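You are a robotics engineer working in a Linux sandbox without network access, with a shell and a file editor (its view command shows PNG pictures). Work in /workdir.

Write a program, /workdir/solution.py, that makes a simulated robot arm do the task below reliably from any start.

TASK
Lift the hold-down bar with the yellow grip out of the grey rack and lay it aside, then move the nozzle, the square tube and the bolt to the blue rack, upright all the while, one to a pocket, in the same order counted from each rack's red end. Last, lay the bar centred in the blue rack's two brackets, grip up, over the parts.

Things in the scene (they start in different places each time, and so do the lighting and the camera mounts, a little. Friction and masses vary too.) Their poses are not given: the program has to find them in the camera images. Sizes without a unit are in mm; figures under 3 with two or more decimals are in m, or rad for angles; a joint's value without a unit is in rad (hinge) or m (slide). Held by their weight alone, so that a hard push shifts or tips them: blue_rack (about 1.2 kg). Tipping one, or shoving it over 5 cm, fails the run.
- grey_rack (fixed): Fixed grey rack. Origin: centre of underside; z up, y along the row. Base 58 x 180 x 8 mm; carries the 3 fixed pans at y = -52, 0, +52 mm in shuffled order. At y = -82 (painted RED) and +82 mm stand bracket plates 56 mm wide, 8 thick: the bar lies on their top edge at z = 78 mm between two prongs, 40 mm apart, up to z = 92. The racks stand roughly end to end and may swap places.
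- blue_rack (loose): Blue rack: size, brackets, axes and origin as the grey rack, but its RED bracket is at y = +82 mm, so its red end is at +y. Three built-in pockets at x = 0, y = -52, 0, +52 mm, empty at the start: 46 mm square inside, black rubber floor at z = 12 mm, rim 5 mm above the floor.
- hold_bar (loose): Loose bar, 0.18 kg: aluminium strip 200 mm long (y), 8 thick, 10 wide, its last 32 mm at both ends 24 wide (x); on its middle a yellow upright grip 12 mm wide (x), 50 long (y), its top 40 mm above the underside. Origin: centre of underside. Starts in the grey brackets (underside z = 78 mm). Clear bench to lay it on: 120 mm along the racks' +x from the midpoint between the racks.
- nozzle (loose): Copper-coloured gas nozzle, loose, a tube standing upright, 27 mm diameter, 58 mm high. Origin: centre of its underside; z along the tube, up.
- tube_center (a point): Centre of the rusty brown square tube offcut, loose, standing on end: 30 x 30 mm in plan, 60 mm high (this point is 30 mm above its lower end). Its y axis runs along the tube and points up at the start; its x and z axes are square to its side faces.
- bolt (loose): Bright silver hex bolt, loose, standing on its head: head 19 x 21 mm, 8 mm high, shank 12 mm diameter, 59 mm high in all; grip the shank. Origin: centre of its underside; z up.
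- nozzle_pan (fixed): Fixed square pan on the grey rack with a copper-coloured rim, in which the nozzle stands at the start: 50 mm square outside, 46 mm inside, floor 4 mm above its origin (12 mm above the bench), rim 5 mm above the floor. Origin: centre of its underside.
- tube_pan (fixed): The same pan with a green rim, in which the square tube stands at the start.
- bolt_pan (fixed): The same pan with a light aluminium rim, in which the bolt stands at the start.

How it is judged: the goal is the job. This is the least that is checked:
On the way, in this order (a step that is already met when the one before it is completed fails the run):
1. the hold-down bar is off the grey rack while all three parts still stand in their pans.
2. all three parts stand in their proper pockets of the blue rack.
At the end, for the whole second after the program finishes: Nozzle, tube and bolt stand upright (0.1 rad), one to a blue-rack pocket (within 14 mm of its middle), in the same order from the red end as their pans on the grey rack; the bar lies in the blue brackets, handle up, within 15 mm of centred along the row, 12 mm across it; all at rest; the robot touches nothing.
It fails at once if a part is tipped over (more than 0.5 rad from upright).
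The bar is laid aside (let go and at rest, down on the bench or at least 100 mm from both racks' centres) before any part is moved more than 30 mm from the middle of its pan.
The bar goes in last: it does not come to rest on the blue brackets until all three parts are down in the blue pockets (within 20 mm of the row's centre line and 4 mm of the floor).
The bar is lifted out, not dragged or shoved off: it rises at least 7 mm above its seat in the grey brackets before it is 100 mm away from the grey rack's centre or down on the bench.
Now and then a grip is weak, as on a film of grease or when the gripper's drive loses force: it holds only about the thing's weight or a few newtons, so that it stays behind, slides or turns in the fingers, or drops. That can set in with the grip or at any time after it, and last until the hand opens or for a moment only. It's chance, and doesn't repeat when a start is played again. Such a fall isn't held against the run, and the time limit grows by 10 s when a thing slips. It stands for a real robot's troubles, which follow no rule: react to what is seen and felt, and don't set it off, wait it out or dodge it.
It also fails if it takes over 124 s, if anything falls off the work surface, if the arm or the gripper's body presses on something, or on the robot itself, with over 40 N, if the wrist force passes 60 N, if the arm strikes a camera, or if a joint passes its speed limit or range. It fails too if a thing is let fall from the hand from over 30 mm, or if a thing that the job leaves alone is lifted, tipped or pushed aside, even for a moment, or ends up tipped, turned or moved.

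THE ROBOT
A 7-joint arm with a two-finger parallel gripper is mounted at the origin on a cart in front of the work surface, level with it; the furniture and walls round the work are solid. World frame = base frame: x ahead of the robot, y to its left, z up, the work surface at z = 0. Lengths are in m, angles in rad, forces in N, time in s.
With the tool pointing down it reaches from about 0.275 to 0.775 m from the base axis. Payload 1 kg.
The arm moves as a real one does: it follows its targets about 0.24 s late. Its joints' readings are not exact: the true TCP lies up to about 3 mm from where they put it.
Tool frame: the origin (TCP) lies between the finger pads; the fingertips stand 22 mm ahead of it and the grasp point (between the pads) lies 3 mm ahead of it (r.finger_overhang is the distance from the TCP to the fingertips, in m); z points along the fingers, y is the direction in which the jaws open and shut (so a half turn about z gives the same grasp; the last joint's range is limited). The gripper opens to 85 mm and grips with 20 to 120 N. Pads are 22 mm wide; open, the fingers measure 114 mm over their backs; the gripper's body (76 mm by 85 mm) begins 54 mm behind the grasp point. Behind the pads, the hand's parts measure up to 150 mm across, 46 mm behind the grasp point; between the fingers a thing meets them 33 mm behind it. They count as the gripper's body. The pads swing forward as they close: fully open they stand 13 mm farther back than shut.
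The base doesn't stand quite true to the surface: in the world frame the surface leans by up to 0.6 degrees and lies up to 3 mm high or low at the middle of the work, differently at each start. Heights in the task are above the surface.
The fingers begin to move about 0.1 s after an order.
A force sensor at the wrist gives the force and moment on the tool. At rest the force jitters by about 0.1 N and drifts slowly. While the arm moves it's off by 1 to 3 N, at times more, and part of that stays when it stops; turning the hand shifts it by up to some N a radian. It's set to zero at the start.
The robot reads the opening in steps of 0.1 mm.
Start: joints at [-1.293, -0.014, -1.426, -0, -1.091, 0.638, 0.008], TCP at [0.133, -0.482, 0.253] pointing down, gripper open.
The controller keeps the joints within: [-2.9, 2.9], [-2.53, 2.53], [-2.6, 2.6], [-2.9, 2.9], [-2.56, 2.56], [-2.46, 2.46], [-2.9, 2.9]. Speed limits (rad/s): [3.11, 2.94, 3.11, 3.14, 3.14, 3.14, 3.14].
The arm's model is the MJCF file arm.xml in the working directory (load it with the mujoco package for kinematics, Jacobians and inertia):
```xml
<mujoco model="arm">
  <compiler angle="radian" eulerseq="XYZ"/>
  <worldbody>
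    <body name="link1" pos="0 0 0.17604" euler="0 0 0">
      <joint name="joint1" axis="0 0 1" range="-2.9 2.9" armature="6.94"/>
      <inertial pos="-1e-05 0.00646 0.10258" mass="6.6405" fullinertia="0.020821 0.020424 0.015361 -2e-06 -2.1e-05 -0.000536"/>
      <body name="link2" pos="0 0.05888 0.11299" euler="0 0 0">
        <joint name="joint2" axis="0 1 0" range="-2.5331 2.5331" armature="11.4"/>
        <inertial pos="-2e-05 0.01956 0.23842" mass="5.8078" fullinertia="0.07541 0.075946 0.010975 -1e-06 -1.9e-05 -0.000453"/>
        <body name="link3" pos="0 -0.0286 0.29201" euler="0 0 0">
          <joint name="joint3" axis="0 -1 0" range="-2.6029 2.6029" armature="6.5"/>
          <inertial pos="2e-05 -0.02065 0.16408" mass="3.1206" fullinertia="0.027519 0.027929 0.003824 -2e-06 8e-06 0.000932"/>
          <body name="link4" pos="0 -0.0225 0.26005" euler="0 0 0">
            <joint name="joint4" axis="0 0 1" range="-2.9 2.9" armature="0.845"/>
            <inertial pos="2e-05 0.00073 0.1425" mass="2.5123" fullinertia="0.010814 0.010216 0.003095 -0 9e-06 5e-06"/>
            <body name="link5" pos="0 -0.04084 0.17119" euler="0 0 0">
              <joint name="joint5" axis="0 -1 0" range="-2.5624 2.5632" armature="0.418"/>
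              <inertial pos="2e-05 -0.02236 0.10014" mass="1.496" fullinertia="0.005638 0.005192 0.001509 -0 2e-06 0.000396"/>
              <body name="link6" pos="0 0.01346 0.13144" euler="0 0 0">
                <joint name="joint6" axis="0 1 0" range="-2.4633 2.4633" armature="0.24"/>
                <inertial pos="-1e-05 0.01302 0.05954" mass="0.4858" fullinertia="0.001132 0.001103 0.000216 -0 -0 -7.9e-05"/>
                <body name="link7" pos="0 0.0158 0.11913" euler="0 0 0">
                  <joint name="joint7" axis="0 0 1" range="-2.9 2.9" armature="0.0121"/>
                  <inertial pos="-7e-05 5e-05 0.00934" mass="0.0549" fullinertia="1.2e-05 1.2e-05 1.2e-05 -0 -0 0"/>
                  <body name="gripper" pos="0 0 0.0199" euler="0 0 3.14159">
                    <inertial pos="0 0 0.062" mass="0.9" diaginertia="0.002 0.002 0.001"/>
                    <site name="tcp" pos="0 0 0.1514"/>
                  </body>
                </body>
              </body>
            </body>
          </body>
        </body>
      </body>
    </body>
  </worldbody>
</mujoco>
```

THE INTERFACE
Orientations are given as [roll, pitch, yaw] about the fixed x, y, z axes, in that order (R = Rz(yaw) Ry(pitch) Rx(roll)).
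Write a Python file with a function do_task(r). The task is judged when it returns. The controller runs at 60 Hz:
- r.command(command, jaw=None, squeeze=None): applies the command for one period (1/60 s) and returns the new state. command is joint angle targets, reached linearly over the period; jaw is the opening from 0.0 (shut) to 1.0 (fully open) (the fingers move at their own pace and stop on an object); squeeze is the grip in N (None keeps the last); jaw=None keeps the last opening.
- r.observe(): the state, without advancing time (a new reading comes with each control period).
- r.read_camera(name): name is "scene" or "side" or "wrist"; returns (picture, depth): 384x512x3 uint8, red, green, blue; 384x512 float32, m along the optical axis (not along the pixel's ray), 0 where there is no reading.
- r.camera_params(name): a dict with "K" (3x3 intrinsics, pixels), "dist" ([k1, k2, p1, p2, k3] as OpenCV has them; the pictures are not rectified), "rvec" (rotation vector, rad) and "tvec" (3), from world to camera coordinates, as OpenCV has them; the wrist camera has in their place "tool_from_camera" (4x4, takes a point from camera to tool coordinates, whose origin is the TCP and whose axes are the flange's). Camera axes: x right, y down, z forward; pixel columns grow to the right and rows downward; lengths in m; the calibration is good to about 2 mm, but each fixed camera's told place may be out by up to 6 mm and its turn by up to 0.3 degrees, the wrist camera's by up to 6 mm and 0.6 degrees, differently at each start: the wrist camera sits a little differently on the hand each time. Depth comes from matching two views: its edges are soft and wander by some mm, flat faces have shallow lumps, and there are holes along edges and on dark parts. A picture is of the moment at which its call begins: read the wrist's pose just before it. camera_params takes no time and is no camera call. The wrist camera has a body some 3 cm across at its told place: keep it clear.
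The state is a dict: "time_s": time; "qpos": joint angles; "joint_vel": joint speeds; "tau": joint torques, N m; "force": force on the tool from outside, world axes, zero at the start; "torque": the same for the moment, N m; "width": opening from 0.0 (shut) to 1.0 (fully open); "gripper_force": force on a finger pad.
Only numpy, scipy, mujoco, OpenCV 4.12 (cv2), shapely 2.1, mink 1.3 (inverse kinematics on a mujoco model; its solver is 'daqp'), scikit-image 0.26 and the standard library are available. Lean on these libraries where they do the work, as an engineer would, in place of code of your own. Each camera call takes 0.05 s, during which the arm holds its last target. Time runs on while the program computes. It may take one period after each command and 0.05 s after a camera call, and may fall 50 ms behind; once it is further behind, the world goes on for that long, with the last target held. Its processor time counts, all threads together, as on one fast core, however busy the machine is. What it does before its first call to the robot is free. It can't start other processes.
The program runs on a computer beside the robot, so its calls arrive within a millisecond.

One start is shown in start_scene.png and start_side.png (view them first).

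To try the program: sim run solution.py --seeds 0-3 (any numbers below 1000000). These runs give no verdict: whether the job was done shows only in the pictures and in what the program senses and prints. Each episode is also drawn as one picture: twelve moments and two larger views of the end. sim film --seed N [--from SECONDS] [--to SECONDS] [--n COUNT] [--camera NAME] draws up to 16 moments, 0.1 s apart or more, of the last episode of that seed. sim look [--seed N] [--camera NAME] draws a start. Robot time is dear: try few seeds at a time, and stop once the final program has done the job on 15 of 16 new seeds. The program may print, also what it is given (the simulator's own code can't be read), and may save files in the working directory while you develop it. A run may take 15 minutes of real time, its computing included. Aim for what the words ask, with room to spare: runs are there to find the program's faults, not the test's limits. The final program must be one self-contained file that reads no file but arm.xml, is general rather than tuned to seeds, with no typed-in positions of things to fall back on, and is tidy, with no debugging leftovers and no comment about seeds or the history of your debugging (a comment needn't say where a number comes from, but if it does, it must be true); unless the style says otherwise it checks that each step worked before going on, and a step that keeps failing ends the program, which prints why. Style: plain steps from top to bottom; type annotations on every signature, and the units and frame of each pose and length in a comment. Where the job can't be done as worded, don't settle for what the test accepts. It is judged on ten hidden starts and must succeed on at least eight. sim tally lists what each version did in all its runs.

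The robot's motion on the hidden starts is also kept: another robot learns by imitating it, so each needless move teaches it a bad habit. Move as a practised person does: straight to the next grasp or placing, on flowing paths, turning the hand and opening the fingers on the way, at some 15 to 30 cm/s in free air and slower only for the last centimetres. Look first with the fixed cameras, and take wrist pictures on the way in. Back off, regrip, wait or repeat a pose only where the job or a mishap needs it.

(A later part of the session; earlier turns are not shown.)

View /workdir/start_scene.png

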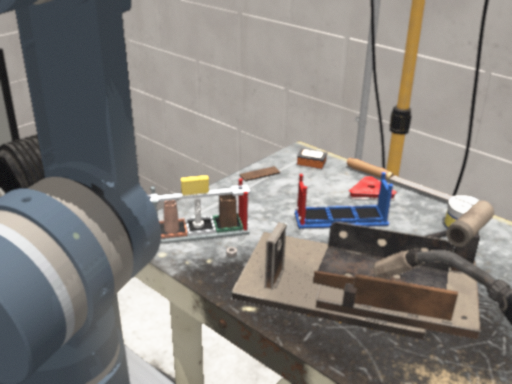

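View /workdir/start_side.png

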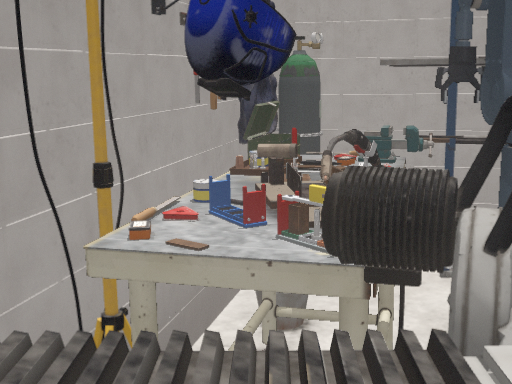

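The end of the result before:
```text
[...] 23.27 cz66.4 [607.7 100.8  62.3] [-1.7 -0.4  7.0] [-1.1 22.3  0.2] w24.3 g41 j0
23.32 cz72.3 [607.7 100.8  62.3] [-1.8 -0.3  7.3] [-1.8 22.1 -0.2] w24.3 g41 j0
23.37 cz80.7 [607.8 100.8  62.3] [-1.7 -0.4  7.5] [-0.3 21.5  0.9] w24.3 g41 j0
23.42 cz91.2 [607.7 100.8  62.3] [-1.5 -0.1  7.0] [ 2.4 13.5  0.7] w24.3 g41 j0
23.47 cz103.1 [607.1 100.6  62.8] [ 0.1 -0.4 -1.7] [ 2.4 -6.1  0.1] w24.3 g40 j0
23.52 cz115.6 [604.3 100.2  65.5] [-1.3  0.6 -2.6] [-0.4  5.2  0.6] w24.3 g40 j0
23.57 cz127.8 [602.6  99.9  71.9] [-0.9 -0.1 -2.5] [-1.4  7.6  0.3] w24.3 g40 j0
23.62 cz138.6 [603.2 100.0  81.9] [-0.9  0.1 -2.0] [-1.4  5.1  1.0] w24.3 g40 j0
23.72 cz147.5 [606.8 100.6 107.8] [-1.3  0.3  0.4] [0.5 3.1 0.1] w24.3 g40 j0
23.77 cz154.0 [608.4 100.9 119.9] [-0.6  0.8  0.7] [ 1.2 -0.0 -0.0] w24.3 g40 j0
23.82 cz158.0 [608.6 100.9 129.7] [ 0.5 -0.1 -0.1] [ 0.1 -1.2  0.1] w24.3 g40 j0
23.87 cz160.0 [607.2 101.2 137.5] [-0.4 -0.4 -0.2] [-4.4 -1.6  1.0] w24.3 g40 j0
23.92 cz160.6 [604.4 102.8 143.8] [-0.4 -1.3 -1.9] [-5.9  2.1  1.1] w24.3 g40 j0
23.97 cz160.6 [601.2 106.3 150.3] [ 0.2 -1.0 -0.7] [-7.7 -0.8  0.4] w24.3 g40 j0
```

```bash
cd /workdir; cat > dev/t6.py <<'E'
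import pickle,numpy as np
from scipy.optimize import least_squares
from scipy.signal import lfilter
d=pickle.load(open('dev/r0.pkl','rb'));L=d['log']
t=np.array([l[2]['time_s'] for l in L]);C=np.array([l[0] for l in L]);Q=np.array([l[2]['qpos'] for l in L])
k=np.round(t*60).astype(int);T=np.arange(k[0],k[-1]+1);idx=np.searchsorted(k,T,'right')-1;Cf=C[idx]
print(np.unique(np.diff(k),return_counts=True))
for j in range(7):
    c=Cf[:,j]-Cf[0,j]
    def sim(p):
        x=np.interp(T-p[0]*60,T,c)
        for tau in p[1:3]:
            a=np.exp(-1/60/tau);x=lfilter([1-a],[1,-a],x)
        return x[k-k[0]]+Cf[0,j]-Q[:,j]
    r=least_squares(sim,[.1,.05,.04],bounds=([0,.001,.001],[.4,.4,.4]));e=r.fun
    v=np.gradient(Q[:,j],t)
    print(j,r.x.round(3),r.x.sum().round(3),(e.std()*1e3).round(2),(abs(e).max()*1e3).round(1),np.ptp(c).round(2),(np.mean(e*np.sign(v)*(abs(v)>.02))*1e3).round(2))
E
python dev/t6.py
cat > dev/rp.py <<'E'
import sys;sys.path.insert(0,'dev');sys.path.insert(0,'.')
from u import *
import solution as S,time
class Replay:
    def __init__(s,n): s.d=pickle.load(open(f'dev/r{n}.pkl','rb')); s.i=0
    def observe(s): return s.d['shots'][s.i][1]
    def camera_params(s,n): return s.d['par'][n]
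    def read_camera(s,n): return s.d['shots'][s.i][2:] if n=='wrist' else [x for x in s.d['shots'] if x[0]==n][0][2:]
E
cat > dev/t7.py <<'E'
from rp import *
r=Replay(0);c=S.Cell(r);cv=np.zeros((1000,1600,3),'uint8')
for n,i in enumerate((5,10,14,18)):
    r.i=i;v=c.eyes.read('wrist',c.eyes.mount,1);P=v.points*1e3;P=P[(abs(P[:,0])<40)&(P[:,2]<70)&(abs(P[:,1])<(5 if n%2==0 else 11))]
    for p in P: cv2.circle(cv,(int(p[0]*5+200+400*n),int(p[2]*5+150)),1,(255,255,255) if abs(p[1])<2 else (0,120,0),-1)
    for g in range(-20,70,10): cv[150+g*5,::6]=(0,0,255)
    for g in range(-30,40,10): cv[:500:6,200+400*n+g*5]=(0,0,255) if g else (255,0,0)
for n,(i,y) in enumerate(((8,-.052),(12,0),(16,.052),(8,.052))):
    r.i=i;v=c.eyes.wrist();pan=S.offset(np.array([.6422,.0685,.0015,.8606]),y=y,z=.012);P=S.local(pan,v.within(pan,.025,.025,.008,.07).points)*1e3
    col=cv2.applyColorMap(np.clip(P[:,2]*4,0,255).astype('uint8'),cv2.COLORMAP_TURBO)[:,0]
    for p,cc in zip(P,col): cv2.circle(cv,(int(p[0]*7+200+400*n),int(p[1]*7+750)),2,cc.tolist(),-1)
    print(np.percentile(P[:,2],[50,80,90,98]))
cv2.imwrite('dev/a.png',cv)
E
python dev/t7.py
```

View /workdir/dev/a.png

```text
(array([1, 4]), array([1875,   20]))
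0 [0.122 0.116 0.001] 0.24 1.39 4.3 1.94 0.3
1 [0.139 0.106 0.001] 0.246 3.16 8.6 0.88 0.55
2 [0.132 0.113 0.001] 0.246 3.13 8.8 0.83 0.29
3 [0.002 0.4   0.372] 0.774 0.03 0.2 0.0 0.0
4 [0.083 0.101 0.07 ] 0.254 1.48 4.3 0.42 0.24
5 [0.115 0.132 0.001] 0.248 1.95 6.0 0.46 0.2
6 [0.054 0.095 0.095] 0.245 0.65 3.1 1.18 0.12
calib [ 2.5 -0.3  2.1]
survey [0.641 0.075 0.094] [0.416 0.245 0.003 1.018] [0.57, 0.94]
[49.81361864 57.65637022 58.41653909 59.40814874]
[57.9591914  59.18689211 59.52697514 59.97935932]
[53.20379519 56.7846661  59.62474936 65.527792  ]
[42.71261774 54.26252847 56.00149841 58.65397615]
```

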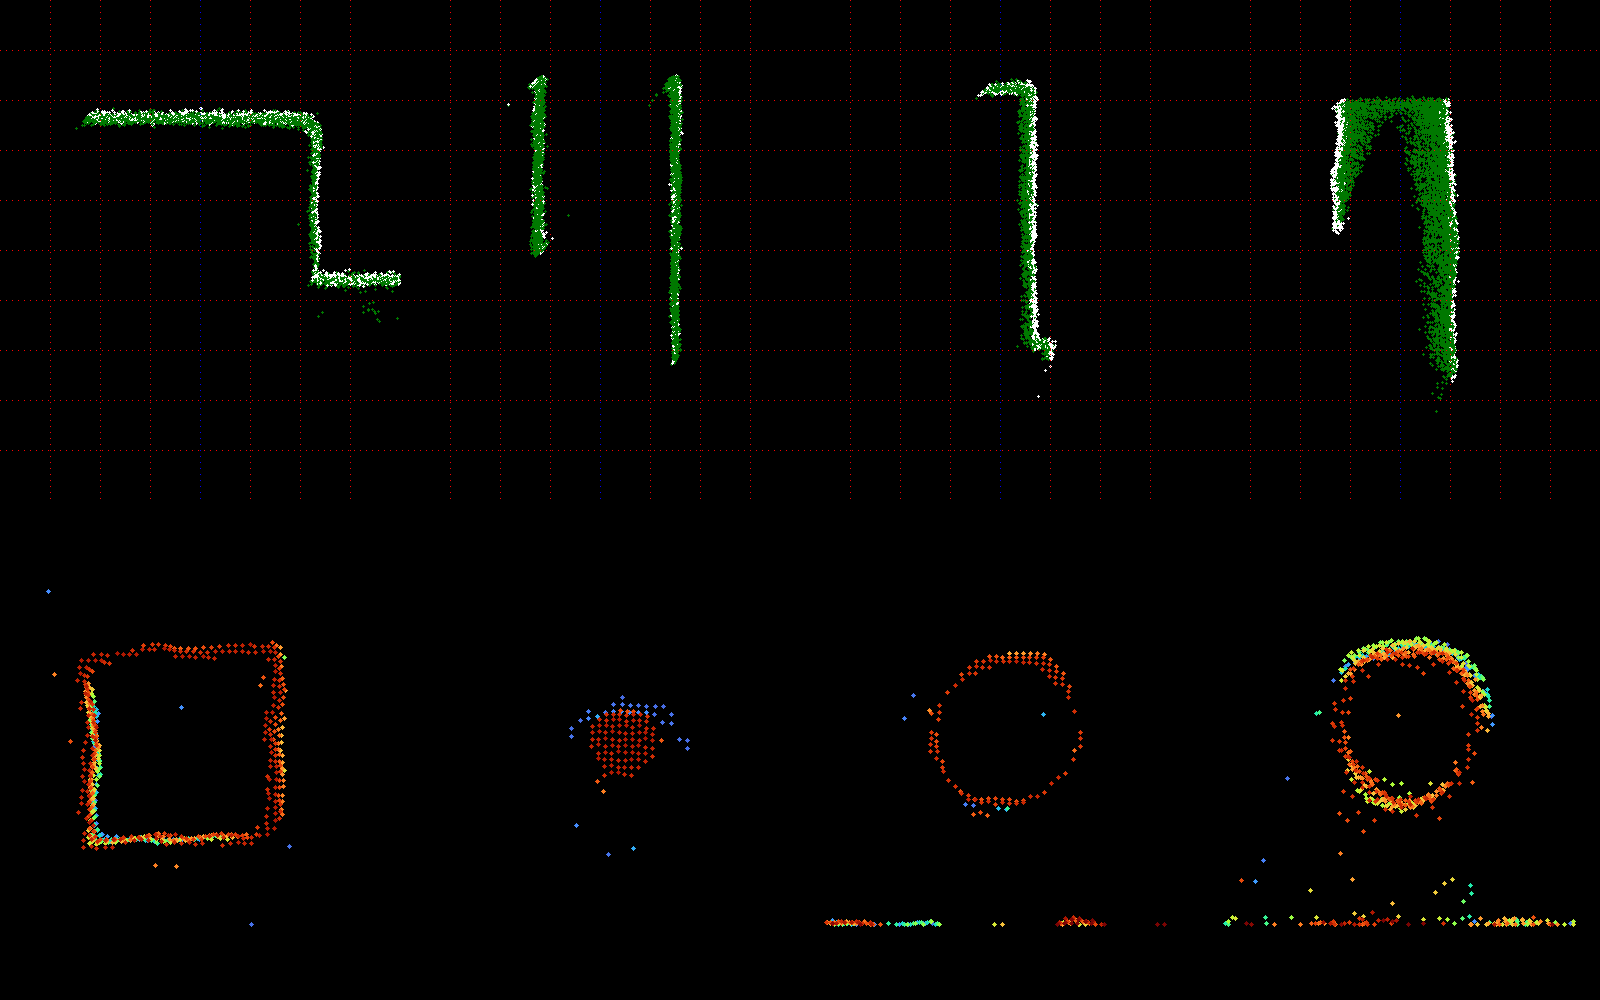

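```bash
cd /workdir; cat > solution.py <<'E'
"""Move three parts from the grey rack to the blue rack and lay the hold-down bar over them.

Lengths are in m, angles in rad, times in s and forces in N, unless a comment says otherwise.
A pose is [x, y, z, yaw, tilt], turned by Rz(yaw) Rx(tilt); it is in the world frame unless a comment says otherwise.
A thing's own frame has its origin at the centre of its underside, z up.
The hand frame has its origin at the TCP, x along the jaws' travel and z towards the wrist; the camera is on its -y side.
"""
from __future__ import annotations

from dataclasses import dataclass
from typing import Any, Callable

import cv2
import mink
import mujoco
import numpy as np
from scipy.optimize import least_squares
from scipy.spatial import cKDTree

Array = np.ndarray
Shape = Callable[[Array], Array]  # N x 3 points in a thing's own frame -> signed distances from its surface (m)
X, Y, Z, YAW, TILT = range(5)

# In a rack's frame (m).
PAN_Y = (-0.052, 0.0, 0.052)  # counted from the red end; the matching blue pockets have the opposite sign
FLOOR_Z, SEAT_Z, PRONG_Z, BRACKET_Y = 0.012, 0.078, 0.092, 0.082
BAR_ASIDE_X = 0.120  # clear bench, from the midpoint between the racks

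# In the hand frame (m).
JAW_SPAN = 0.085
PAD_SIDE_Y = -0.011  # the pads' side that faces the camera
OPEN_PAD_BACK_Z = 0.029
FINGERTIP_Z = -0.022
TOOL_AXES = np.array([[0.0, -1, 0], [-1, 0, 0], [0, 0, -1]])  # the tool frame's axes as columns

PERIOD = 1 / 60  # s
LAG = 0.24  # s, by which the arm trails its targets
SPEED = 0.29  # m/s, the most in free air
HEADROOM = 0.020  # m, between the prongs and what passes over them
PLAY = 0.026  # m, by which the jaws open wider than a thing
OVERVIEW_Z = 0.22  # m, world height of the TCP from which the wrist camera sees a whole rack
SQUEEZE, HARD_SQUEEZE = 30.0, 80.0  # N
TOUCH, BUMP = 3.0, 15.0  # N on the wrist
TRIES = 4


class Failure(Exception):
    """The job cannot go on; the message says why."""


class Mishap(Exception):
    """One try at moving a thing went wrong; the message says how."""


# ---------------------------------------------------------------- shapes and poses

def boxes(*rows: tuple[float, ...]) -> Shape:
    """A union of boxes, each (centre x, y, z, size x, y, z) in mm in the thing's own frame."""
    table = np.array(rows) / 1000

    def distance(points: Array) -> Array:
        x, y, z = (np.abs(points[:, k, None] - table[:, k]) - table[:, 3 + k] / 2 for k in range(3))
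        outside = np.sqrt(np.maximum(x, 0) ** 2 + np.maximum(y, 0) ** 2 + np.maximum(z, 0) ** 2)
        return (outside + np.minimum(np.maximum(np.maximum(x, y), z), 0)).min(axis=1)
    return distance


def rings(*rows: tuple[float, ...]) -> Shape:
    """A union of rings about z, each (inner radius, outer radius, bottom, top) in mm in the thing's own frame."""
    section = boxes(*[((r0 + r1) / 2, 0, (z0 + z1) / 2, r1 - r0, 100, z1 - z0) for r0, r1, z0, z1 in rows])
    return lambda p: section(np.column_stack([np.hypot(p[:, X], p[:, Y]), np.zeros(len(p)), p[:, Z]]))


def bracket(y: float) -> list[tuple[float, ...]]:
    """The boxes of the bracket that stands at y (mm, rack frame)."""
    return [(0, y, 43, 56, 8, 70), (-24, y, 85, 8, 8, 14), (24, y, 85, 8, 8, 14)]


BRACKETS = boxes(*bracket(-82), *bracket(82))
BLUE_BODY = boxes((0, 0, 6, 58, 180, 12), *bracket(-82))
BLUE_PAINT = boxes((-26, 0, 4, 6, 180, 8), (26, 0, 4, 6, 180, 8), (0, -83, 4, 58, 14, 8), (0, 83, 4, 58, 14, 8),
                   (-24, 0, 8.5, 2, 154, 17), (24, 0, 8.5, 2, 154, 17), (0, -26, 8.5, 50, 6, 17), (0, 26, 8.5, 50, 6, 17),
                   (0, -76, 8.5, 50, 2, 17), (0, 76, 8.5, 50, 2, 17), *bracket(-82), *bracket(82))


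@dataclass(frozen=True)
class Kind:
    """A thing to be handled; lengths in m in its own frame."""
    name: str
    shape: Shape
    height: float
    width: float  # between the pads
    length: float  # along y
    grip_z: float  # where the TCP goes


BAR = Kind("bar", boxes((0, 0, 4, 10, 200, 8), (0, -84, 4, 24, 32, 8), (0, 84, 4, 24, 32, 8), (0, 0, 24, 12, 50, 32)),
           0.040, 0.012, 0.200, 0.029)
NOZZLE = Kind("nozzle", rings((10.5, 12.7, 0, 40), (9.5, 11.5, 40, 58)), 0.058, 0.026, 0.027, 0.044)
TUBE = Kind("tube", boxes((-13.7, 0, 30, 2.6, 30, 60), (13.7, 0, 30, 2.6, 30, 60), (0, -13.7, 30, 30, 2.6, 60),
                          (0, 13.7, 30, 30, 2.6, 60)), 0.060, 0.030, 0.030, 0.044)
BOLT = Kind("bolt", rings((-10, 10, 0, 8), (-6, 6, 0, 59)), 0.059, 0.012, 0.021, 0.044)


def wrap(angle: float, period: float = 2 * np.pi) -> float:
    """The angle nearest zero that equals `angle` up to whole periods (rad)."""
    return (angle + period / 2) % period - period / 2


def make_pose(x: float = 0.0, y: float = 0.0, z: float = 0.0, yaw: float = 0.0, tilt: float = 0.0) -> Array:
    """A pose, or a change of pose (m, rad)."""
    return np.array([x, y, z, yaw, tilt])


def axes(pose: Array) -> Array:
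    """The rotation matrix of a pose."""
    (cy, ct), (sy, st) = np.cos(pose[YAW:]), np.sin(pose[YAW:])
    return np.array([[cy, -sy * ct, sy * st], [sy, cy * ct, -cy * st], [0, st, ct]])


def local(pose: Array, points: Array) -> Array:
    """Points (m) from the frame that `pose` is given in, taken into the frame of `pose`."""
    return (points - pose[:3]) @ axes(pose)


def offset(pose: Array, x: float = 0.0, y: float = 0.0, z: float = 0.0, yaw: float = 0.0) -> Array:
    """The pose shifted by x, y, z (m) along its own axes and turned by yaw (rad)."""
    return pose + make_pose(*axes(pose) @ [x, y, z], yaw)


def thin(points: Array, count: int) -> Array:
    """At most `count` of the points, evenly picked."""
    return points[::len(points) // count + 1]


def fit(shape: Shape, points: Array, guess: Array, free: tuple[int, ...] = (X, Y, Z, YAW),
        slack: float = 0.001) -> tuple[Array, float]:
    """The pose that lays the shape on the points, and the share of them that lie within 2 * slack (m) of it.

    Points and poses are in one frame. Only the `free` coordinates of the guess are changed.
    """
    points = thin(points, 400)
    unit = np.diag([0.003, 0.003, 0.003, 0.05, 0.05])[list(free)]

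    def misfit(step: Array) -> Array:
        return np.append(shape(local(guess + step @ unit, points)), 0.2 * slack * step)

    result = least_squares(misfit, np.zeros(len(free)), loss="soft_l1", f_scale=slack, ftol=1e-3, gtol=None, max_nfev=15)
    return guess + result.x @ unit, float(np.mean(np.abs(result.fun[:len(points)]) < 2 * slack))


# ---------------------------------------------------------------- motion

@dataclass
class Stroke:
    """One smooth change of the hand's target pose. Strokes that overlap in time add up to a flowing path."""
    start: float  # s on the arm's clock
    duration: float  # s
    change: Array  # of the world pose

    @property
    def end(self) -> float:
        """When the stroke is over (s on the arm's clock)."""
        return self.start + self.duration

    def share(self, time: float) -> float:
        """How much of the stroke is done at `time` (s on the arm's clock), from 0 to 1."""
        ramp = min(0.45, self.duration / 2)

        def run_up(t: float) -> float:
            if t <= 0:
                return 0.0
            return t - ramp / 2 if t >= ramp else (t - ramp / np.pi * np.sin(np.pi * t / ramp)) / 2
        return (run_up(time - self.start) - run_up(time - self.end + ramp)) / (self.duration - ramp)


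class Arm:
    """Drives the hand along strokes and works the jaws."""

    def __init__(self, robot: Any) -> None:
        model = mujoco.MjModel.from_xml_path("arm.xml")
        self.robot = robot
        self.planned, self.measured = mink.Configuration(model), mink.Configuration(model)
        self.reach = mink.FrameTask("tcp", "site", position_cost=1.0, orientation_cost=0.3)
        self.posture = mink.PostureTask(model, cost=2e-3)
        self.limits = [mink.ConfigurationLimit(model),
                       mink.VelocityLimit(model, {model.joint(j).name: 2.0 for j in range(model.njnt)})]
        self.state = robot.observe()
        self.planned.update(self.state["qpos"])
        self.posture.set_target(self.state["qpos"])
        self.goal = self.pose()  # the hand's world pose once the strokes are over
        self.strokes: list[Stroke] = []
        self.clock = 0.0  # s of commanded motion
        self.opening = JAW_SPAN  # m, as ordered
        self.squeeze = SQUEEZE  # N, as ordered

    def frame(self) -> Array:
        """The 4 x 4 transform from the hand frame to the world frame, as the joints read now."""
        self.measured.update(self.state["qpos"])
        frame = self.measured.get_transform_frame_to_world("tcp", "site").as_matrix()
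        frame[:3, :3] = frame[:3, :3] @ TOOL_AXES.T
        return frame

    def pose(self) -> Array:
        """The hand's world pose, as the joints read now."""
        frame = self.frame()
        return make_pose(*frame[:3, 3], np.arctan2(frame[1, 0], frame[0, 0]), np.arctan2(frame[2, 1], frame[2, 2]))

    def gap(self) -> float:
        """The distance between the pads (m)."""
        return self.state["width"] * JAW_SPAN

    def bumped(self) -> bool:
        """Whether the wrist feels more than a thing's weight and the sensor's errors."""
        return bool(np.linalg.norm(self.state["force"]) > BUMP)

    def target(self, time: float) -> Array:
        """The hand's planned world pose at `time` (s on the arm's clock)."""
        return self.goal - sum((1 - stroke.share(time)) * stroke.change for stroke in self.strokes)

    def end(self) -> float:
        """When the last stroke is over (s on the arm's clock)."""
        return max([stroke.end for stroke in self.strokes], default=self.clock)

    def time_above(self, z: float) -> float:
        """When the planned path first lies above world height z (m), in s on the arm's clock."""
        return next((t for t in np.arange(self.clock, self.end(), PERIOD) if self.target(t)[Z] >= z), self.end())

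    def add(self, change: Array, start: float = 0.0, duration: float | None = None) -> Stroke:
        """Plan a change of the world pose, from `start` (s on the arm's clock) or now, by default at free-air pace."""
        length = max(np.linalg.norm(change[:3]), 0.25 * np.linalg.norm(change[YAW:]))
        stroke = Stroke(max(start, self.clock), duration or length / SPEED + 0.45, change)
        self.strokes.append(stroke)
        self.goal = self.goal + change
        return stroke

    def to_height(self, z: float, start: float = 0.0, duration: float | None = None) -> Stroke:
        """Plan to go up or down to world height z (m)."""
        return self.add(make_pose(z=z - self.goal[Z]), start, duration)

    def to_above(self, pose: Array, start: float = 0.0) -> Stroke:
        """Plan to go sideways and turn until the hand is plumb with that world pose."""
        return self.add((pose - self.goal) * [1, 1, 0, 1, 1], start)

    def stop(self) -> None:
        """Drop the strokes; the arm runs out to the present target."""
        self.goal, self.strokes = self.target(self.clock), []

    def stop_at_contact(self) -> None:
        """Drop the strokes and call the arm back to where it is now, so that it presses no further."""
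        self.stop()
        self.goal[:3] = self.pose()[:3]

    def run(self, until: float, watch: Callable[[], bool] = lambda: False) -> bool:
        """Follow the strokes until that time (s on the arm's clock); True if `watch` came true and cut it short."""
        while self.clock < until:
            self.clock += PERIOD
            self.strokes = [stroke for stroke in self.strokes if stroke.end > self.clock]
            target = self.target(self.clock)
            self.reach.set_target(mink.SE3.from_rotation_and_translation(
                mink.SO3.from_matrix(axes(target) @ TOOL_AXES), target[:3]))
            for _ in range(2):
                speed = mink.solve_ik(self.planned, [self.reach, self.posture], PERIOD / 2, "daqp", 1e-6, limits=self.limits)
                self.planned.integrate_inplace(speed, PERIOD / 2)
            self.state = self.robot.command(self.planned.q, jaw=self.opening / JAW_SPAN, squeeze=self.squeeze)
            if watch():
                return True
        return False


# ---------------------------------------------------------------- seeing

@dataclass
class View:
    """A coloured point cloud."""
    points: Array  # N x 3, m, world frame
    hsv: Array  # N x 3, OpenCV's hue, saturation and value
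    origin: Array  # the hand's world pose when the picture was taken

    def only(self, keep: Array) -> View:
        """The points for which `keep` is true."""
        return View(self.points[keep], self.hsv[keep], self.origin)

    def within(self, pose: Array, x: float, y: float, low: float, high: float) -> View:
        """What lies within +-x, +-y and between the heights low and high (m) in the frame of `pose`."""
        p = local(pose, self.points)
        return self.only((np.abs(p[:, X]) < x) & (np.abs(p[:, Y]) < y) & (p[:, Z] > low) & (p[:, Z] < high))

    def coloured(self, colour: str) -> Array:
        """The world points (m) that are blue, red or yellow."""
        hue, spread, saturation = {"blue": (108, 9, 130), "red": (0, 5, 160), "yellow": (27, 5, 140)}[colour]
        away = np.abs((self.hsv[:, 0].astype(int) - hue + 90) % 180 - 90)
        return self.points[(away <= spread) & (self.hsv[:, 1] >= saturation) & (self.hsv[:, 2] >= 40)]


class Eyes:
    """The three cameras."""

    def __init__(self, robot: Any, arm: Arm) -> None:
        self.robot, self.arm = robot, arm
        self.params = {name: robot.camera_params(name) for name in ("scene", "side", "wrist")}
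        self.rays: dict[str, Array] = {}  # per pixel, camera frame, at unit depth
        self.mount = np.array(self.params["wrist"]["tool_from_camera"])  # wrist camera frame -> hand frame, 4 x 4
        self.mount[:3] = TOOL_AXES @ self.mount[:3]

    def read(self, name: str, frame: Array, stride: int) -> View:
        """Take a picture and carry every stride-th pixel, but for those on depth edges, through `frame` (4 x 4)."""
        picture, depth = self.robot.read_camera(name)
        if name not in self.rays:
            rows, columns = np.indices(depth.shape, np.float32)
            pixels = np.dstack([columns, rows]).reshape(-1, 1, 2)
            flat = cv2.undistortPoints(pixels, self.params[name]["K"], self.params[name]["dist"])
            self.rays[name] = np.dstack([flat.reshape(*depth.shape, 2), np.ones(depth.shape)])
        every = np.s_[::stride, ::stride]
        jump = cv2.dilate(depth, None) - cv2.erode(np.where(depth > 0, depth, np.inf), None)
        sound = ((depth > 0) & (jump < 0.04 * depth))[every]
        points = self.rays[name][every][sound] * depth[every][sound, None]
        hsv = cv2.cvtColor(picture, cv2.COLOR_RGB2HSV)[every][sound]
        return View(points @ frame[:3, :3].T + frame[:3, 3], hsv, self.arm.pose())

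    def fixed(self, name: str) -> View:
        """What a fixed camera sees ahead of the arm and within its reach, no higher than the racks."""
        camera_from_world = np.eye(4)
        camera_from_world[:3, :3] = cv2.Rodrigues(self.params[name]["rvec"])[0]
        camera_from_world[:3, 3] = self.params[name]["tvec"]
        view = self.read(name, np.linalg.inv(camera_from_world), 1)
        x, y, z = view.points.T
        return view.only((x > 0.2) & (np.hypot(x, y) < 0.82) & (z > -0.02) & (z < 0.14))

    def wrist(self) -> View:
        """What the wrist camera sees, without the fingers."""
        self.arm.state = self.robot.observe()
        view = self.read("wrist", self.arm.frame() @ self.mount, 2)
        x, y, z = local(view.origin, view.points).T
        inner = self.arm.gap() / 2 - 0.002
        return view.only((np.abs(x) < inner) | (np.abs(x) > inner + 0.02 + np.maximum(z, 0))
                         | (np.abs(y) > 0.018 + np.maximum(z, 0) / 3) | (z < FINGERTIP_Z - 0.003))

    def calibrate(self) -> None:
        """Shift the wrist camera's told place so that the open pads are seen where they are in the hand frame."""
        points = self.read("wrist", self.mount, 1).points  # m, hand frame
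        points = points[(np.abs(points) < [0.065, 0.025, 0.040]).all(axis=1)]
        middle = points[np.abs(points[:, Z] - 0.010) < 0.008]
        if min(np.sum(middle[:, X] < 0), np.sum(middle[:, X] > 0)) < 200:
            raise Failure("the wrist camera does not see both finger pads")
        inner_faces = middle[np.abs(middle[:, Y] - np.percentile(middle[:, Y], 10) - 0.009) < 0.005, X]
        x = (np.median(inner_faces[inner_faces < 0]) + np.median(inner_faces[inner_faces > 0])) / 2
        section = points[np.abs(np.abs(points[:, X] - x) - JAW_SPAN / 2 - 0.004) < 0.002]
        y = np.median(section[np.abs(section[:, Z] - 0.010) < 0.008, Y])
        z = np.median(section[(np.abs(section[:, Y] - y - 0.004) < 0.002) & (section[:, Z] > 0.018), Z])
        shift = np.array([-x, PAD_SIDE_Y - y, OPEN_PAD_BACK_Z - z])
        if not np.all(np.abs(shift) < 0.012):
            raise Failure("the finger pads are not where the wrist camera should see them")
        self.mount[:3, 3] += shift
        print("calib", (shift * 1e3).round(1))  # DBG


def densest(points: Array, radius: float) -> Array:
    """The points within `radius` (m) of the place where they lie thickest."""
    tree, tried = cKDTree(points), thin(points, 100)
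    counts = tree.query_ball_point(tried, radius / 2, return_length=True)
    return points[tree.query_ball_point(tried[np.argmax(counts)], radius)]


def survey(eyes: Eyes) -> tuple[Array, Array]:
    """Rough world poses of the bar and the blue rack, from the fixed cameras."""
    views = [eyes.fixed("scene"), eyes.fixed("side")]
    yellow = np.vstack([view.coloured("yellow") for view in views])
    yellow = yellow[yellow[:, Z] > SEAT_Z]
    paint = np.vstack([view.coloured("blue") for view in views])
    if len(yellow) < 15 or len(paint) < 50:
        raise Failure("the fixed cameras do not show both the yellow grip and the blue rack")
    grip = np.median(densest(yellow, 0.04), axis=0)
    paint = densest(paint, 0.19)
    middle = np.median(paint, axis=0)
    row = np.arctan2(grip[Y] - middle[Y], grip[X] - middle[X]) - np.pi / 2
    guesses = [offset(make_pose(*middle[:2], yaw=row + flip), y=0.04) for flip in (0.0, np.pi)]
    fits = [fit(BLUE_BODY, paint, guess, slack=0.004) for guess in guesses]
    blue, share = max(fits, key=lambda result: result[1])
    print("survey", grip.round(3), blue.round(3), [round(f[1], 2) for f in fits], len(yellow), len(paint))  # DBG
    if share < 0.4:
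        raise Failure("the blue patch on the bench does not fit the blue rack")
    return make_pose(*grip[:2], SEAT_Z, np.arctan2(grip[Y] - blue[Y], grip[X] - blue[X]) - np.pi / 2), blue


def find_bar(view: View, near: Array) -> Array | None:
    """The bar's world pose, if it lies grip up near that pose."""
    yellow = view.within(near, 0.06, 0.07, 0.0, 0.06).coloured("yellow")
    if len(yellow) < 40:
        return None
    top_z = np.percentile(yellow[:, Z], 85)
    top = yellow[yellow[:, Z] > top_z - 0.004, :2]
    along = np.linalg.eigh(np.cov(top.T))[1][:, 1]
    pose = make_pose(*top.mean(axis=0), top_z - BAR.height, np.arctan2(along[Y], along[X]) - np.pi / 2)
    for half_width in (0.019, 0.016, 0.014):
        p = local(pose, view.within(pose, half_width, 0.105, 0.005, 0.045).points)
        grip_top = p[p[:, Z] > BAR.height - 0.004]
        if len(grip_top) < 10:
            return None
        slope, x = np.polyfit(p[:, Y], p[:, X], 1)
        pose = offset(pose, x=x, y=np.mean(np.percentile(grip_top[:, Y], [2, 98])), yaw=-slope)
    share = np.mean(np.abs(BAR.shape(p)) < 0.003)
    print("bar", pose.round(4), round(share, 2), np.ptp(grip_top[:, Y]).round(3))  # DBG
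    return pose if share > 0.7 else None


def find_part(view: View, near: Array, kinds: list[Kind]) -> tuple[Kind, Array] | None:
    """Which of those parts stands upright near that world pose, and its own world pose."""
    top = view.within(near, 0.024, 0.022, 0.050, 0.070).points
    if len(top) < 15:
        return None
    centre, _, degrees = cv2.minAreaRect((top[:, :2] * 1000).astype(np.float32))
    points = thin(view.within(near, 0.026, 0.024, 0.018, 0.070).points, 250)
    fits = []
    for kind in kinds:
        yaw = near[YAW] + (wrap(np.radians(degrees) - near[YAW], np.pi / 2) if kind is TUBE else 0.0)
        guess = make_pose(*np.array(centre) / 1000, np.percentile(top[:, Z], 90) - kind.height, yaw)
        fits.append((kind, *fit(kind.shape, points, guess, (X, Y, YAW) if kind is TUBE else (X, Y))))
    kind, pose, share = max(fits, key=lambda result: result[2])
    print("part", kind.name, (local(near, pose[:3]) * 1e3).round(1), (pose - near)[YAW].round(2), [round(f[2], 2) for f in fits], len(top))  # DBG
    return (kind, pose) if share > 0.6 else None


def find_grey_rack(view: View, bar: Array) -> Array | None:
    """The grey rack's world pose, if its red end is seen; the bar lies in its brackets at the world pose `bar`."""
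    guess = offset(bar, z=-SEAT_Z)
    ends = [view.within(offset(guess, y=y), 0.04, 0.015, 0.02, PRONG_Z + 0.003) for y in (-BRACKET_Y, BRACKET_Y)]
    red = [len(end.coloured("red")) for end in ends]
    if max(red) < 10:
        return None
    points = np.vstack([end.points for end in ends])
    pose, share = fit(BRACKETS, points[BAR.shape(local(bar, points)) > 0.003], guess, (X, Y, YAW))
    print("grey", pose.round(4), round(share, 2), red)  # DBG
    return offset(pose, yaw=np.pi if red[1] > red[0] else 0.0) if share > 0.5 else None


def find_blue_rack(view: View, near: Array) -> Array | None:
    """The blue rack's world pose, if enough of it is seen near that pose."""
    around = view.within(near, 0.055, 0.115, -0.012, PRONG_Z + 0.012)
    red_end = around.within(offset(near, y=BRACKET_Y), 0.055, 0.03, 0.0, PRONG_Z + 0.012)
    points = np.vstack([around.coloured("blue"), red_end.coloured("red")])
    if len(points) < 200:
        return None
    pose, share = fit(BLUE_PAINT, points, near)
    print("blue", pose.round(4), round(share, 2), len(points), np.percentile(local(pose, points)[:, 1], [1, 99]).round(3))  # DBG
    return pose if share > 0.8 else None


def find_hold(view: View, kind: Kind) -> Array | None:
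    """The pose, in the hand frame, of the thing between the pads, from its outline midway between them."""
    outline = local(view.origin, view.within(view.origin, 0.0035, kind.length / 2 + 0.012, -0.075, 0.026).points)
    between = outline[np.abs(outline[:, Y]) < 0.017]
    if len(between) < 20:
        return None
    top_z = np.percentile(between[:, Z], 97)
    guess = make_pose(z=top_z - kind.height)
    hold, share = fit(kind.shape, thin(outline[outline[:, Z] > top_z - 0.038], 200), guess, (Y, Z, TILT))
    print("hold", (hold[1:3] * 1e3).round(1), hold[TILT].round(3), round(share, 2))  # DBG
    return hold if share > 0.6 and top_z > FINGERTIP_Z else None


# ---------------------------------------------------------------- handling

@dataclass
class Place:
    """Where a thing is to be set down."""
    pose: Callable[[], Array]  # the thing's world pose there, as best known
    update: Callable[[View], None]  # improves that knowledge from a picture taken on the way in
    tolerance: float  # m, in plan


class Cell:
    """The robot and what it knows of the bench."""

    def __init__(self, robot: Any) -> None:
        self.arm = Arm(robot)
        self.eyes = Eyes(robot, self.arm)
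        self.eyes.calibrate()
        bar, self.blue = survey(self.eyes)  # world poses
        self.grey = offset(bar, z=-SEAT_Z)  # world pose; which end is red is not known yet
        self.standing: list[Array] = []  # world poses of the parts that are not being moved

    # Knowledge of the bench.

    def prong_top(self) -> float:
        """The world height (m) of the racks' highest points."""
        return max(self.grey[Z], self.blue[Z]) + PRONG_Z

    def update_blue(self, view: View) -> None:
        """Correct the blue rack's pose if the picture shows it."""
        seen = find_blue_rack(view, self.blue)
        if seen is not None:
            self.blue = seen

    def in_blue_rack(self, y: float, z: float, tolerance: float) -> Place:
        """The place at y and z (m) on the centre line of the blue rack, in its frame."""
        return Place(lambda: offset(self.blue, y=y, z=z), self.update_blue, tolerance)

    def clear_bench(self) -> Place:
        """The place beside the racks where the bar is laid aside."""
        middle = make_pose(*(self.grey + self.blue)[:2] / 2, self.grey[Z],
                           self.grey[YAW] + wrap(self.blue[YAW] - self.grey[YAW], np.pi) / 2)
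        spot = offset(middle, x=BAR_ASIDE_X)

        def update(view: View) -> None:
            bench = view.within(spot, 0.04, 0.10, -0.008, 0.008).points
            if len(bench) > 100:
                spot[Z] = np.median(bench[:, Z])
        return Place(spot.copy, update, 0.025)

    def hand_for(self, pose: Array, hold: Array) -> Array:
        """The hand's world pose that puts a thing at `pose`, by the least turn; `hold` is its pose in the hand frame."""
        yaw = self.arm.goal[YAW] + wrap(pose[YAW] - self.arm.goal[YAW], np.pi)
        return offset(make_pose(*pose[:3], yaw, -hold[TILT]), *-hold[:3])

    # Finding things.

    def fly(self, over: Array, z: float) -> None:
        """Take the empty hand over the racks until it is nearly above that world pose, at world height z (m)."""
        arm = self.arm
        if abs(z - arm.goal[Z]) > 0.002:
            arm.to_height(z)
        across = arm.to_above(self.hand_for(over, make_pose()), arm.time_above(self.prong_top() - FINGERTIP_Z) - 0.1)
        if arm.run(across.end - 0.2, arm.bumped):
            arm.stop_at_contact()
            raise Failure("the empty hand struck something on its way")

    def find(self, kinds: list[Kind], near: Array) -> tuple[Kind, Array] | None:
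        """Take a picture; which of those things it shows near that world pose, and its world pose."""
        view = self.eyes.wrist()
        if BAR not in kinds:
            return find_part(view, near, kinds)
        pose = find_bar(view, near)
        return None if pose is None else (BAR, pose)

    def approach_racks(self) -> Array:
        """Fly to the grey rack and measure it on the way in; the bar's world pose."""
        self.fly(self.grey, OVERVIEW_Z)
        for _ in range(TRIES):
            self.arm.run(self.arm.clock + 0.1)
            view = self.eyes.wrist()
            bar = find_bar(view, offset(self.grey, z=SEAT_Z))
            grey = None if bar is None else find_grey_rack(view, bar)
            if grey is not None:
                self.grey = grey
                return bar
            self.arm.run(self.arm.end() + LAG)
        raise Failure("the wrist camera does not show the bar in the grey rack")

    def approach(self, kinds: list[Kind], near: Array) -> tuple[Kind, Array]:
        """Fly to one of those things near that world pose and measure it on the way in; its kind and world pose."""
        self.fly(near, max(self.hover_z(), near[Z] + kinds[0].height + 0.06))
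        for _ in range(TRIES):
            found = self.find(kinds, near)
            if found:
                return found
            self.arm.run(self.arm.end() + LAG)
        raise Failure(f"no upright {' or '.join(kind.name for kind in kinds)} is where it should be")

    def hover_z(self) -> float:
        """The world height (m) at which the TCP of the empty hand crosses the racks."""
        return self.prong_top() - FINGERTIP_Z + 1.5 * HEADROOM

    def search(self, kind: Kind) -> Array:
        """Look from above for a thing that got away; its world pose."""
        arm = self.arm
        arm.opening = JAW_SPAN
        arm.to_height(OVERVIEW_Z)
        arm.run(arm.end() + LAG)
        view = self.eyes.wrist()
        self.update_blue(view)
        bench = make_pose(*view.origin[:2], self.grey[Z], view.origin[YAW])
        if kind is BAR:
            tops = view.within(bench, 0.2, 0.2, 0.03, 0.14).coloured("yellow")
        else:
            tops = view.within(bench, 0.15, 0.2, 0.052, 0.080).points
            for rack in (self.grey, self.blue):
                tops = tops[BRACKETS(local(rack, tops)) > 0.005]
            for other in self.standing:
                tops = tops[np.linalg.norm(tops[:, :2] - other[:2], axis=1) > 0.027]
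        for _ in range(12):
            if len(tops) < 15:
                break
            cluster = densest(tops, 0.035)
            near = make_pose(*cluster[:, :2].mean(axis=0), np.percentile(cluster[:, Z], 90) - kind.height, bench[YAW])
            found = find_bar(view, near) if kind is BAR else find_part(view, near, [kind])
            if found is not None:
                return self.approach([kind], found if kind is BAR else found[1])[1]
            tops = tops[np.linalg.norm(tops[:, :2] - near[:2], axis=1) > 0.03]
        raise Failure(f"the {kind.name} got away and is nowhere to be seen upright")

    # Moving things.

    def lost(self, kind: Kind) -> bool:
        """Whether the jaws have closed past the thing's width."""
        return self.arm.gap() < kind.width - 0.007

    def weak(self) -> bool:
        """Whether the pads press far less than ordered."""
        return self.arm.state["gripper_force"] < 0.4 * SQUEEZE

    def grip(self, kind: Kind, pose: Array) -> None:
        """Come down on the thing at that world pose and close the jaws on it."""
        arm = self.arm
        hand = self.hand_for(pose, make_pose(z=-kind.grip_z))
        arm.opening = kind.width + PLAY
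        last_bit = arm.to_above(hand)
        arm.to_height(hand[Z], last_bit.end - 0.45)
        if arm.run(arm.end() + LAG - 0.12, arm.bumped):
            arm.stop_at_contact()
            raise Mishap("the fingers struck something on the way down")
        arm.opening = 0.0
        arm.run(arm.clock + 0.6, lambda: not self.weak())
        arm.run(arm.clock + 2 * PERIOD)
        print("grip", kind.name, round(arm.state["time_s"], 1), round(arm.gap() * 1e3, 1), round(arm.state["gripper_force"]))  # DBG
        if abs(arm.gap() - kind.width) > 0.005:
            raise Mishap(f"the jaws stopped {arm.gap() * 1000:.0f} mm apart")

    def lift(self, kind: Kind, pose: Array, to: Array) -> bool:
        """Lift the thing from its world pose and set off for the world pose `to`; False if the grip does not hold it."""
        arm = self.arm
        if self.weak():
            return False
        clear_z = max(self.prong_top(), pose[Z] + 0.04) + kind.grip_z  # m, world height of the TCP
        arm.to_height(clear_z + HEADROOM)
        across = arm.to_above(self.hand_for(to, make_pose()), arm.time_above(clear_z) - 0.15)
        if arm.run(across.start + 0.12, lambda: self.weak() or self.lost(kind)):
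            return False
        hold = find_hold(self.eyes.wrist(), kind)
        return hold is not None and hold[Z] > -kind.grip_z - 0.008 and abs(hold[TILT]) < 0.1

    def mind_load(self, kind: Kind) -> bool:
        """Grip harder if the grip fades, and give up the try if the thing is gone; whether the wrist felt a bump."""
        if self.lost(kind):
            self.arm.stop()
            raise Mishap("it slipped out of the fingers")
        if self.weak():
            if self.arm.squeeze != HARD_SQUEEZE: print("weak", self.arm.state["time_s"])  # DBG
            self.arm.squeeze = HARD_SQUEEZE
        return self.arm.bumped()

    def carry(self, kind: Kind) -> None:
        """Follow the planned path until the hand is nearly above its goal."""
        if self.arm.run(self.arm.end() - 0.2, lambda: self.mind_load(kind)):
            self.arm.stop_at_contact()
            raise Failure(f"the {kind.name} struck something on its way")

    def set_down(self, kind: Kind, place: Place) -> None:
        """See how the thing sits in the hand, and lower it on the place until it touches."""
        arm = self.arm
        for _ in range(TRIES):
            view = self.eyes.wrist()
            place.update(view)
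            hold = find_hold(view, kind)
            if hold is None:
                hold = make_pose(z=-kind.grip_z)
            if abs(hold[TILT]) < 0.04:
                hold[TILT] = 0.0
            hand = self.hand_for(place.pose(), hold)
            last_bit = arm.to_above(hand)
            down = arm.to_height(min(hand[Z] + 0.004, arm.goal[Z]), last_bit.end - 0.45)
            creep = arm.to_height(hand[Z] - 0.005, down.end - 0.25, 1.2)
            touched = arm.run(down.end, lambda: self.mind_load(kind))
            hanging = arm.state["force"][Z]
            touched = touched or arm.run(creep.end + LAG, lambda: self.mind_load(kind) or arm.state["force"][Z] > hanging + TOUCH)
            arm.stop_at_contact()
            print("put", kind.name, round(arm.state["time_s"], 1), touched, (local(hand, arm.goal[:3]) * 1e3).round(1))  # DBG
            if arm.goal[Z] < hand[Z] + 0.004:
                return
            arm.to_height(arm.goal[Z] + 0.03)
            arm.run(arm.end() + LAG, lambda: self.mind_load(kind) and False)
        raise Failure(f"the {kind.name} keeps meeting something above its place")

    def let_go(self, kind: Kind, withdraw: bool) -> None:
        """Open the jaws and, if asked, start to draw the hand up."""
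        arm = self.arm
        arm.opening, arm.squeeze = kind.width + PLAY, SQUEEZE
        arm.run(arm.clock + 0.08)
        if withdraw:
            arm.to_height(max(self.hover_z(), arm.goal[Z] + 0.06))
        arm.run(arm.clock + 0.4)

    def move(self, kind: Kind, pose: Array, place: Place) -> Array:
        """Move the thing below the hand from its world pose to the place; its world pose there."""
        for _ in range(TRIES):
            try:
                self.grip(kind, pose)
                if self.lift(kind, pose, place.pose()):
                    self.carry(kind)
                    self.set_down(kind, place)
                    self.let_go(kind, withdraw=True)
                    pose = place.pose()
                else:
                    print(f"The grip on the {kind.name} is weak; putting it back to grip it anew.")
                    self.arm.stop()
                    self.set_down(kind, Place(pose.copy, lambda view: None, 0.0))
                    self.let_go(kind, withdraw=False)
                found = self.find([kind], pose)
            except Mishap as what:
                print(f"Trouble with the {kind.name}: {what}.")
                self.let_go(kind, withdraw=True)
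                found = None
            pose = found[1] if found else self.search(kind)
            miss = local(place.pose(), pose[:3])
            if max(abs(miss[X]), abs(miss[Y])) < place.tolerance and abs(miss[Z]) < 0.005:
                return pose
        raise Failure(f"the {kind.name} is not in its place after {TRIES} tries")


def do_task(r: Any) -> None:
    """Do the job; a step that keeps failing ends it with a message."""
    try:
        # 1. Find the racks, lift the bar out of the grey one and lay it aside.
        cell = Cell(r)
        bar = cell.approach_racks()  # world pose
        bar = cell.move(BAR, bar, cell.clear_bench())

        # 2. Move the parts, from the red end on, each to the pocket as far from the blue rack's red end.
        left = [NOZZLE, TUBE, BOLT]
        cell.standing = [offset(cell.grey, y=y, z=FLOOR_Z) for y in PAN_Y]
        for y in PAN_Y:
            kind, part = cell.approach(left, cell.standing.pop(0))
            cell.standing.append(cell.move(kind, part, cell.in_blue_rack(-y, FLOOR_Z, tolerance=0.009)))
            left.remove(kind)

        # 3. Lay the bar in the blue brackets and come to rest above it.
        _, bar = cell.approach([BAR], bar)
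        cell.move(BAR, bar, cell.in_blue_rack(0.0, SEAT_Z, tolerance=0.009))
        cell.arm.run(cell.arm.end() + LAG)
        print("Done: the three parts and the bar were each seen in their place in the blue rack.")
    except Failure as why:
        print(f"Stopped: {why}.")
E
cat > dev/t8.py <<'E'
from rp import *
r=Replay(0);c=S.Cell(r)
def V(i):
    r.i=i;print(i,end=' ');return c.eyes.wrist()
def T(f,*a):
    t=time.time();x=f(*a);print('    ms',round((time.time()-t)*1e3));return x
v=V(4);b=T(S.find_bar,v,S.offset(c.grey,z=.078));g=T(S.find_grey_rack,v,b)
K=[S.NOZZLE,S.TUBE,S.BOLT]
for i,k in((5,S.BAR),(6,S.BAR),(9,S.TUBE),(10,S.TUBE),(13,S.BOLT),(14,S.BOLT),(17,S.NOZZLE),(18,S.NOZZLE),(21,S.BAR),(22,S.BAR)): T(S.find_hold,V(i),k)
for i,y in((8,-1),(8,0),(8,1),(12,0),(12,1),(16,1)): T(S.find_part,V(i),S.offset(g,y=y*.052,z=.012),K)
for i in(10,14,18,22,23): T(c.update_blue,V(i))
for i,y in((11,1),(15,0),(19,-1),(23,1),(23,0),(23,-1)): T(S.find_part,V(i),S.offset(c.blue,y=y*.052,z=.012),K)
for i in(7,20): T(S.find_bar,V(i),S.make_pose(.6,.255,0,.93))
E
python dev/t8.py
```

```text
calib [ 0.3 -2.5 -2.1]
survey [0.641 0.075 0.094] [0.416 0.245 0.002 1.019 0.   ] [0.56, 0.94] 101 1202
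4 bar [0.6395 0.0732 0.0806 0.8848 0.    ] 0.99 0.047
    ms 7
grey [0.6422 0.0686 0.0026 0.8607 0.    ] 0.88 [130, 0]
    ms 8
5 hold [  1.9 -33.5] 0.003 0.96
    ms 6
6 hold [  2.  -33.5] 0.003 0.96
    ms 6
9 hold [ -0.4 -46.4] -0.003 0.99
    ms 5
10 hold [  0.1 -46.1] 0.004 1.0
    ms 5
13 hold [ -0.8 -46.6] -0.004 1.0
    ms 5
14 hold [ -0.5 -46.7] 0.003 1.0
    ms 5
17 hold [ -0.6 -47.8] -0.019 1.0
    ms 6
18 hold [ -1.3 -48.3] -0.038 1.0
    ms 7
21 hold [  0.3 -61.1] -0.004 0.97
    ms 6
22     ms 1
8 part tube [-3.1  0.3 -2.1] -0.02 [0.49, 1.0, 0.13] 282
    ms 15
8 part bolt [ 2.8  0.2 -0.7] 0.0 [0.86, 0.93, 1.0] 75
    ms 19
8 part nozzle [ 1.2 -2.7 -2.2] 0.0 [0.94, 0.59, 0.1] 176
    ms 24
12 part bolt [ 3.4  0.9 -0.4] 0.0 [0.75, 0.93, 0.97] 88
    ms 15
12 part nozzle [ 0.5 -3.  -2. ] 0.0 [0.99, 0.63, 0.01] 150
    ms 16
16 part nozzle [ 1.9 -2.2 -2. ] 0.0 [0.98, 0.54, 0.05] 93
    ms 14
10 blue [0.4138 0.2479 0.0025 1.0583 0.    ] 0.97 1205 [-0.089  0.028]
    ms 10
14 blue [0.4136 0.2481 0.0025 1.0527 0.    ] 0.99 1490 [-0.09   0.002]
    ms 7
18 blue [0.4138 0.2477 0.0023 1.0779 0.    ] 0.99 732 [-0.09   0.061]
    ms 11
22 blue [0.4134 0.2471 0.002  1.0594 0.    ] 0.99 1696 [-0.089  0.054]
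    ms 13
23 blue [0.4134 0.2478 0.0025 1.0591 0.    ] 0.96 2063 [-0.088  0.082]
    ms 9
11 part tube [ 1.1 -0.5  0.6] 0.01 [0.2, 1.0, 0.0] 801
    ms 13
15 part bolt [ 0.8 -0.7  0.7] 0.0 [0.87, 0.86, 1.0] 211
    ms 16
19 part nozzle [0.4 0.1 0.1] 0.0 [1.0, 0.53, 0.02] 404
    ms 16
23 part tube [ 1.7 -0.4 -0.6] -0.03 [0.24, 0.96, 0.0] 267
    ms 14
23 part bolt [ 2.3 -1.3  0.5] 0.0 [0.88, 0.88, 0.99] 52
    ms 21
23 part nozzle [ 2.6  1.6 -2. ] 0.0 [1.0, 0.52, 0.0] 86
    ms 16
7 bar [0.6016 0.2545 0.0032 0.9368 0.    ] 1.0 0.049
    ms 8
20 bar [0.6009 0.2556 0.0036 0.9301 0.    ] 0.99 0.047
    ms 7
```

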